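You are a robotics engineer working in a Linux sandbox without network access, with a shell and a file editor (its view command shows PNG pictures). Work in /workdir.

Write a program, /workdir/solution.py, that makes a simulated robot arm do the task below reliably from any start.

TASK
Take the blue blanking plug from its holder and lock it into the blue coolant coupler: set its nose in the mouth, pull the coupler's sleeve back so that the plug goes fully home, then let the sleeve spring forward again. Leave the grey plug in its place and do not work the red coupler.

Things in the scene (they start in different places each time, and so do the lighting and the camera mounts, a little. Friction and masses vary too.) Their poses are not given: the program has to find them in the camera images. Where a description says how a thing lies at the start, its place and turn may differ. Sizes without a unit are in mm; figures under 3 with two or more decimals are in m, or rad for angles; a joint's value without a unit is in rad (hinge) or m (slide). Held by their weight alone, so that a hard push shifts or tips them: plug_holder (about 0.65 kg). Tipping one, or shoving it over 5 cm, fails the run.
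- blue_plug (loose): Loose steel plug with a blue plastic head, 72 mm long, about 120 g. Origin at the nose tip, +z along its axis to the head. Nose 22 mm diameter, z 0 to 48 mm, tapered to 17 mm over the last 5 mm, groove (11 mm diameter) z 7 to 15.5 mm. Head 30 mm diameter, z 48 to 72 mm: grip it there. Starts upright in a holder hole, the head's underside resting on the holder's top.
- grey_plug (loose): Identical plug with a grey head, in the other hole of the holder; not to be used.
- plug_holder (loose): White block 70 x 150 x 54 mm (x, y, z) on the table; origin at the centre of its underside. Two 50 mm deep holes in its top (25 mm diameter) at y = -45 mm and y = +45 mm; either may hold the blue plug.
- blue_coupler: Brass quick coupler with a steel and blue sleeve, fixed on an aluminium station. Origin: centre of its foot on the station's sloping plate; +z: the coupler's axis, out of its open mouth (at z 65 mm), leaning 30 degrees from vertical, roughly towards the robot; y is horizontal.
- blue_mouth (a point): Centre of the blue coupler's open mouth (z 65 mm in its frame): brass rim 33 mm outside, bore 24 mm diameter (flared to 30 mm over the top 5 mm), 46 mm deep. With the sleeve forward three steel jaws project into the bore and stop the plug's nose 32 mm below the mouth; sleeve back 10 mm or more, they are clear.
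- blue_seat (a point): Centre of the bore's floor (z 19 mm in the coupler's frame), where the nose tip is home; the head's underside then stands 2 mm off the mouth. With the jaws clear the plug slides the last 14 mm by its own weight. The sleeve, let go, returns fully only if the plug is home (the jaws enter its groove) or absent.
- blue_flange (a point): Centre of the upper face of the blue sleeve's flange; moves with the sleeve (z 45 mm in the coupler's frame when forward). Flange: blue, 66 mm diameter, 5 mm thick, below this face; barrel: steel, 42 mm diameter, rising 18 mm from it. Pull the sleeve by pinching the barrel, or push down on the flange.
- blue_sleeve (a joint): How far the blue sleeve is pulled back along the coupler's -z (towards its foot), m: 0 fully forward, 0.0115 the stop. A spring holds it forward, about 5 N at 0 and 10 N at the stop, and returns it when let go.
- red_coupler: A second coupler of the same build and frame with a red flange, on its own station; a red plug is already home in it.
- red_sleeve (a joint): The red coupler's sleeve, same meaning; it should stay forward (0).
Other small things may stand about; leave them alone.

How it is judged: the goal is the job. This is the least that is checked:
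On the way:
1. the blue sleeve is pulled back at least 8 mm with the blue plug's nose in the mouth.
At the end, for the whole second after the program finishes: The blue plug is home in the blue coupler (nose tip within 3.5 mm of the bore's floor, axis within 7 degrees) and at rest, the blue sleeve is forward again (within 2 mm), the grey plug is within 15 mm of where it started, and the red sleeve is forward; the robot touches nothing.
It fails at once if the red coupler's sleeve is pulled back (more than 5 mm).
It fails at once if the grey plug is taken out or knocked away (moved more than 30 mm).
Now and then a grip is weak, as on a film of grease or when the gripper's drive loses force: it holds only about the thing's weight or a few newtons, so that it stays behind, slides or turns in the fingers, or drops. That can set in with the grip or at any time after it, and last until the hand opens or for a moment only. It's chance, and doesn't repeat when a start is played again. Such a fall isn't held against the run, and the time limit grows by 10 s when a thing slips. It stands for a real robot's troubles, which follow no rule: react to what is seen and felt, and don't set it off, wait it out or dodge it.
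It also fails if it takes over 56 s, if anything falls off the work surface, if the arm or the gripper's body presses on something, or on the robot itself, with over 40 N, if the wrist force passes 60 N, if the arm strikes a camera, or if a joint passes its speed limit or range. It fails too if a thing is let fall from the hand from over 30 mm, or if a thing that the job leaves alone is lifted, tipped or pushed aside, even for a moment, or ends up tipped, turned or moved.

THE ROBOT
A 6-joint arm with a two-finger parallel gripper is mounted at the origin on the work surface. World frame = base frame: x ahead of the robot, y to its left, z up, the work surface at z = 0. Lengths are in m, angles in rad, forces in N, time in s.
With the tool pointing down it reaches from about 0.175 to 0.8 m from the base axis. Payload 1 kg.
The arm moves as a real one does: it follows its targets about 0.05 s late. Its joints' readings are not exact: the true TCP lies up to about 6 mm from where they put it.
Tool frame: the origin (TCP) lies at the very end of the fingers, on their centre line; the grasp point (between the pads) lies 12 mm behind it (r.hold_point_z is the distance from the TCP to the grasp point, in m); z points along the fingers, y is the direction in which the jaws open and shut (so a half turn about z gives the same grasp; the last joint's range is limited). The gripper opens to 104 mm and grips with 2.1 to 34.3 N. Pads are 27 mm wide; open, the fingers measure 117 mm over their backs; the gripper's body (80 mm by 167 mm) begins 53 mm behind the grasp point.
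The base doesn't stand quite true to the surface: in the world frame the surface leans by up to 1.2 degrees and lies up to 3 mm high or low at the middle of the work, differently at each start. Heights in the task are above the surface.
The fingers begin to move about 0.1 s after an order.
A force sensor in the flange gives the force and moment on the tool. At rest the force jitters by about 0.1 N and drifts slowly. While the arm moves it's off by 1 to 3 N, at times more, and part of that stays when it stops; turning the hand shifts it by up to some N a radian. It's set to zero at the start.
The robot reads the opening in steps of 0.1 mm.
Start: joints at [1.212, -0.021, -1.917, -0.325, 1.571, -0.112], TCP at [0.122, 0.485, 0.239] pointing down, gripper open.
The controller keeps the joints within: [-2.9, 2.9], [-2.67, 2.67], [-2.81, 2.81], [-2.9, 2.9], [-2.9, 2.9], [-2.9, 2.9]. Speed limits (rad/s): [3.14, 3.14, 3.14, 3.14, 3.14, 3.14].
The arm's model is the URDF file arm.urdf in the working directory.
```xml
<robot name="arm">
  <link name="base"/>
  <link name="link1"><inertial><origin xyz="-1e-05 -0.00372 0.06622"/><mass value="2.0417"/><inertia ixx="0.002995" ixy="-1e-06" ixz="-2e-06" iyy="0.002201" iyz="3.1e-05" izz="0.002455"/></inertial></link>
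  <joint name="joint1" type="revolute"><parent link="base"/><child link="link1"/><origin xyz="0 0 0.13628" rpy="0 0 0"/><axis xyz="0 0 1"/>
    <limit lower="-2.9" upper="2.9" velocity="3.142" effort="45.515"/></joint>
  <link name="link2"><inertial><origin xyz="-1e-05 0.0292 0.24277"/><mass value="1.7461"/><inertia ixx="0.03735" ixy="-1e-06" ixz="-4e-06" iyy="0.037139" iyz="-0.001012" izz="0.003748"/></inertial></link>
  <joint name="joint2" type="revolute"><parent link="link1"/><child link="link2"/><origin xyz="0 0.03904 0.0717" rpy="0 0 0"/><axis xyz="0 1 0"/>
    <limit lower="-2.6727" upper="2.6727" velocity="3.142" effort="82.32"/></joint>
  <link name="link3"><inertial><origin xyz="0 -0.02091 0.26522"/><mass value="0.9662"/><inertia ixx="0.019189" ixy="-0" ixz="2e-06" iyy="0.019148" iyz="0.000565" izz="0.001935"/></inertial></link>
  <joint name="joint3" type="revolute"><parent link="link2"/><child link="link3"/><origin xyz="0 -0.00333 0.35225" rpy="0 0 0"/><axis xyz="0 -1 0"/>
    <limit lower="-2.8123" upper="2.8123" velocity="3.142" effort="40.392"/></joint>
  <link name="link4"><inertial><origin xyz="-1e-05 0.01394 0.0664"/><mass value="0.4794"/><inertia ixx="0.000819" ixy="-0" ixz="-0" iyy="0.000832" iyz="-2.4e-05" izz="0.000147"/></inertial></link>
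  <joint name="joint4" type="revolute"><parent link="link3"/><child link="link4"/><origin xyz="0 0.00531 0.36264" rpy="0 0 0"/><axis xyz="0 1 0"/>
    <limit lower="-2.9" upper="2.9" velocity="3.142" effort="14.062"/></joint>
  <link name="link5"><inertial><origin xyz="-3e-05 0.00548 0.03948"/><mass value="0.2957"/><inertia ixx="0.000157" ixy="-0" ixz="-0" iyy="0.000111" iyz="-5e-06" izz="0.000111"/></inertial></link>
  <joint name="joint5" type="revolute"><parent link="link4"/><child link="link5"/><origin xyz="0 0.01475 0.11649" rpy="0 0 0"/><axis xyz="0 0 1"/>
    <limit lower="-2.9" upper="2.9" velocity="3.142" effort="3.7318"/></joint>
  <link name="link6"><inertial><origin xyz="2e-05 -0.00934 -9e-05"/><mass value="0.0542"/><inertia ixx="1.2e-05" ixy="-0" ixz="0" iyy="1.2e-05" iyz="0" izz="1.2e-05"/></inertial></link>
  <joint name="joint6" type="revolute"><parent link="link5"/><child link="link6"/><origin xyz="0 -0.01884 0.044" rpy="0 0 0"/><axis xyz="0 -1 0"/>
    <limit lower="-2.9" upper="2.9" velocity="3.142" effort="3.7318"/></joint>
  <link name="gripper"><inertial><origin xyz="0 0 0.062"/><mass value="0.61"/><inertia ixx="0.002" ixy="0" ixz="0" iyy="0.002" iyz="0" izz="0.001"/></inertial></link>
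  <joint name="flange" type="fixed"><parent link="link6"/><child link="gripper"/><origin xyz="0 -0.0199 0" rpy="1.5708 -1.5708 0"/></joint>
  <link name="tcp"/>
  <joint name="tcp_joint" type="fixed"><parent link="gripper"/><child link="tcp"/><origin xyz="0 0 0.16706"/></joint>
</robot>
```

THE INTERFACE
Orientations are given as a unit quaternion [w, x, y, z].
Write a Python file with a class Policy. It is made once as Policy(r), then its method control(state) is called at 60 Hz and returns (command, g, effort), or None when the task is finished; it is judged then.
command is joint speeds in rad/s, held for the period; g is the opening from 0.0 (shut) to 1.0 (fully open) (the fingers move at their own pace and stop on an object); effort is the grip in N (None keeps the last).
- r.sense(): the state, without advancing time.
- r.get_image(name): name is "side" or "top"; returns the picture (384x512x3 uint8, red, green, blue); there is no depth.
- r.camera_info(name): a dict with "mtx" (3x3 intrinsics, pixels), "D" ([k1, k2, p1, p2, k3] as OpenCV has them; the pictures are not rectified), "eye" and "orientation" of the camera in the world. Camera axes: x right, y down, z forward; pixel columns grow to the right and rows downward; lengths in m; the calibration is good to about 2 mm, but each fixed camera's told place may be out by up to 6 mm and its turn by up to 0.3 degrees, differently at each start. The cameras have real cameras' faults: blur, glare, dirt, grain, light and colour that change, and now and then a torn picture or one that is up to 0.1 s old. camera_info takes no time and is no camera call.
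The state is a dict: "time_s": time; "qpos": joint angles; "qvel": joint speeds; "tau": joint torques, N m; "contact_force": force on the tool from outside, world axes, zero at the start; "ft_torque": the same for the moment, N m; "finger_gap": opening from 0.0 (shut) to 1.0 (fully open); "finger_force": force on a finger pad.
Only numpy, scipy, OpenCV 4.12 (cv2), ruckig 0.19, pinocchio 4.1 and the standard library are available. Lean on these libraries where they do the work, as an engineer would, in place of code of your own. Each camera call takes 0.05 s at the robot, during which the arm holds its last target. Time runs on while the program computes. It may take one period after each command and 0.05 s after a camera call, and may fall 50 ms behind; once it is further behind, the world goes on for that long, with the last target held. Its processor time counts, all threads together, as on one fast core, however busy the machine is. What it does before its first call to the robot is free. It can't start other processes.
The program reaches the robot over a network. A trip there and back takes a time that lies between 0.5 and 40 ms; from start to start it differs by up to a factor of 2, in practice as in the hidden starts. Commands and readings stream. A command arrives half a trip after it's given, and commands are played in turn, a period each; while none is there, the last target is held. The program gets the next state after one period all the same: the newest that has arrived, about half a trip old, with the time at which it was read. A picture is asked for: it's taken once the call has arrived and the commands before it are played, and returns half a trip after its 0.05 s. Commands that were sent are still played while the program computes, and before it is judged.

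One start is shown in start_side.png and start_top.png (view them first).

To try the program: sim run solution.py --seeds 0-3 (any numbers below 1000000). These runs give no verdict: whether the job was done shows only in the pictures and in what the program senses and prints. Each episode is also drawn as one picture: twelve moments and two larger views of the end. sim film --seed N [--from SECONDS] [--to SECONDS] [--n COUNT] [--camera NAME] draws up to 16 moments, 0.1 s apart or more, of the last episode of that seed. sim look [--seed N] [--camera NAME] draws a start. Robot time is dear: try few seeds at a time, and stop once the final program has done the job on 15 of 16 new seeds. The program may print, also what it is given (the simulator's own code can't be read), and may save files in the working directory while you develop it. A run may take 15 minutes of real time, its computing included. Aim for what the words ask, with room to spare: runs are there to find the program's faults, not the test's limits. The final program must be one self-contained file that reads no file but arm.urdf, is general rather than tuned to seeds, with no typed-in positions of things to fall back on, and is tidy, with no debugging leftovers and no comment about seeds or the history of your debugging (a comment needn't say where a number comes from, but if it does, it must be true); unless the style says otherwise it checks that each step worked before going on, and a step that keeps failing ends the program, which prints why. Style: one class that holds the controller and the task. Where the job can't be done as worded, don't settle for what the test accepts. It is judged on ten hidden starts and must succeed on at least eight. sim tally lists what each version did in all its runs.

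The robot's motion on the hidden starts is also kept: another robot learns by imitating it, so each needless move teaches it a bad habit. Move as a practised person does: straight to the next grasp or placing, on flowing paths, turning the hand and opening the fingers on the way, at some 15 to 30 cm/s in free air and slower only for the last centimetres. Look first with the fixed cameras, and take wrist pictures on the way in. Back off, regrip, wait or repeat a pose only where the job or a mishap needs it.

```bash
cd /workdir; ls -la; cat arm.urdf | head -5; sim --help; nproc; python -V
```

View /workdir/start_side.png

View /workdir/start_top.png

```text
total 632
drwxr-xr-x  3 agent agent   4096 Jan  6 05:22 .
drwxr-xr-x 23 root  root    4096 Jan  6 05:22 ..
-rw-r--r--  1 agent agent   3043 Jan  1  1970 arm.urdf
drwxr-xr-x  2 agent agent   4096 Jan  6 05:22 pics
-rw-r--r--  1 agent agent 282495 Jan  1  1970 start_side.png
-rw-r--r--  1 agent agent 346440 Jan  1  1970 start_top.png
<robot name="arm">
  <link name="base"/>
  <link name="link1"><inertial><origin xyz="-1e-05 -0.00372 0.06622"/><mass value="2.0417"/><inertia ixx="0.002995" ixy="-1e-06" ixz="-2e-06" iyy="0.002201" iyz="3.1e-05" izz="0.002455"/></inertial></link>
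  <joint name="joint1" type="revolute"><parent link="base"/><child link="link1"/><origin xyz="0 0 0.13628" rpy="0 0 0"/><axis xyz="0 0 1"/>
    <limit lower="-2.9" upper="2.9" velocity="3.142" effort="45.515"/></joint>
usage: sim [-h] {run,look,film,tally} ...

positional arguments:
  {run,look,film,tally}

options:
  -h, --help            show this help message and exit
4
Python 3.13.15
```

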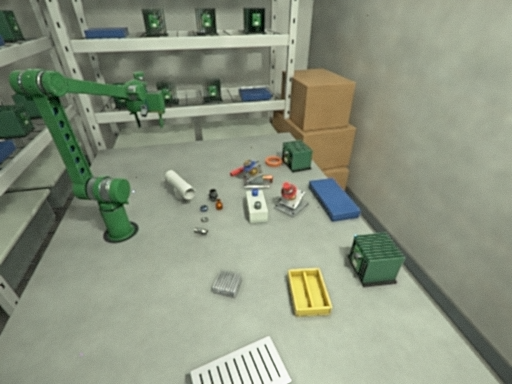

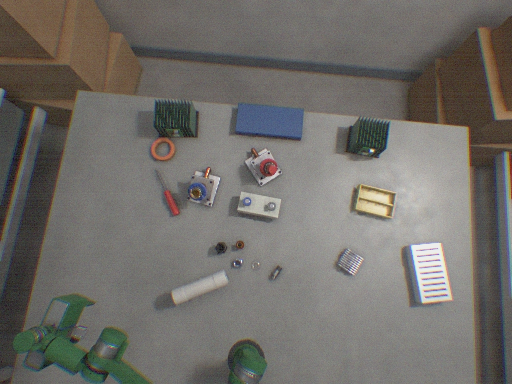

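```bash
cd /workdir; for c in run look film tally; do sim $c --help; done; ls pics; cat arm.urdf | tail -8; which sim; python -c "import matplotlib; print(matplotlib.__version__)"; pip list 2>/dev/null
```

```bash
cd /workdir; python -c "
import cv2
a=cv2.imread('start_top.png');b=cv2.imread('start_side.png')
print(a.shape)
import numpy as np
A=cv2.resize(a[135:235,170:300],None,fx=8,fy=8,interpolation=cv2.INTER_CUBIC)
B=cv2.resize(b[145:235,210:340],None,fx=8,fy=8,interpolation=cv2.INTER_CUBIC)
cv2.imwrite('/tmp/z.png',np.vstack([A,B]))"
```

View /tmp/z.png

```text
usage: sim run [-h] [--seeds SEEDS] [--film] program

positional arguments:
  program

options:
  -h, --help     show this help message and exit
  --seeds SEEDS
  --film
usage: sim look [-h] [--seed SEED] [--camera CAMERA]

options:
  -h, --help       show this help message and exit
  --seed SEED
  --camera CAMERA
usage: sim film [-h] [--seed SEED] [--from START] [--to STOP] [--n N]
                [--camera CAMERA]

options:
  -h, --help       show this help message and exit
  --seed SEED
  --from START
  --to STOP
  --n N
  --camera CAMERA
usage: sim tally [-h] [program]

positional arguments:
  program

options:
  -h, --help  show this help message and exit
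  <link name="link6"><inertial><origin xyz="2e-05 -0.00934 -9e-05"/><mass value="0.0542"/><inertia ixx="1.2e-05" ixy="-0" ixz="0" iyy="1.2e-05" iyz="0" izz="1.2e-05"/></inertial></link>
  <joint name="joint6" type="revolute"><parent link="link5"/><child link="link6"/><origin xyz="0 -0.01884 0.044" rpy="0 0 0"/><axis xyz="0 -1 0"/>
    <limit lower="-2.9" upper="2.9" velocity="3.142" effort="3.7318"/></joint>
  <link name="gripper"><inertial><origin xyz="0 0 0.062"/><mass value="0.61"/><inertia ixx="0.002" ixy="0" ixz="0" iyy="0.002" iyz="0" izz="0.001"/></inertial></link>
  <joint name="flange" type="fixed"><parent link="link6"/><child link="gripper"/><origin xyz="0 -0.0199 0" rpy="1.5708 -1.5708 0"/></joint>
  <link name="tcp"/>
  <joint name="tcp_joint" type="fixed"><parent link="gripper"/><child link="tcp"/><origin xyz="0 0 0.16706"/></joint>
</robot>/bin/sim
Traceback (most recent call last):
  File "<string>", line 1, in <module>
    import matplotlib; print(matplotlib.__version__)
    ^^^^^^^^^^^^^^^^^
ModuleNotFoundError: No module named 'matplotlib'
```

```text
(384, 512, 3)
```

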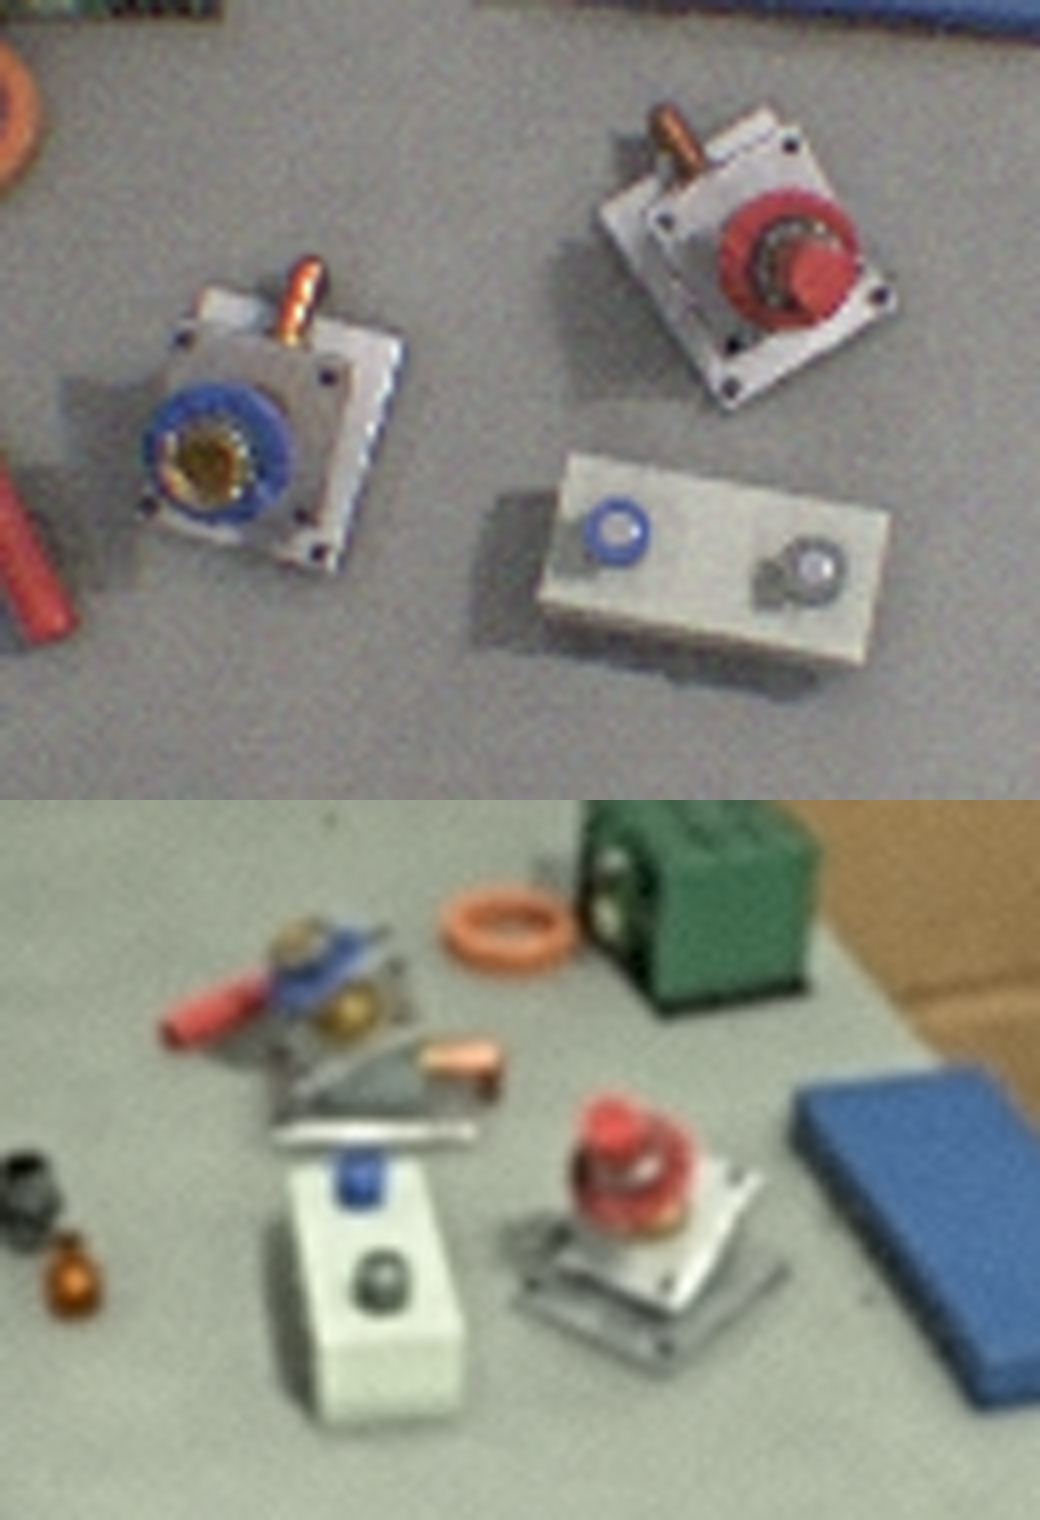

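```bash
cd /workdir; time sim look --seed 1; sim look --seed 2 --camera top; ls -la pics
```

```text
picture: /workdir/pics/look_1.png
picture: /workdir/pics/look_2.png
total 648
drwxr-xr-x 2 agent agent   4096 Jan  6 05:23 .
drwxr-xr-x 3 agent agent   4096 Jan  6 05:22 ..
-rw-r--r-- 1 agent agent 282945 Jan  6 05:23 look_1.png
-rw-r--r-- 1 agent agent 365459 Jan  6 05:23 look_2.png

real	0m2.963s
user	0m0.033s
sys	0m0.004s
```

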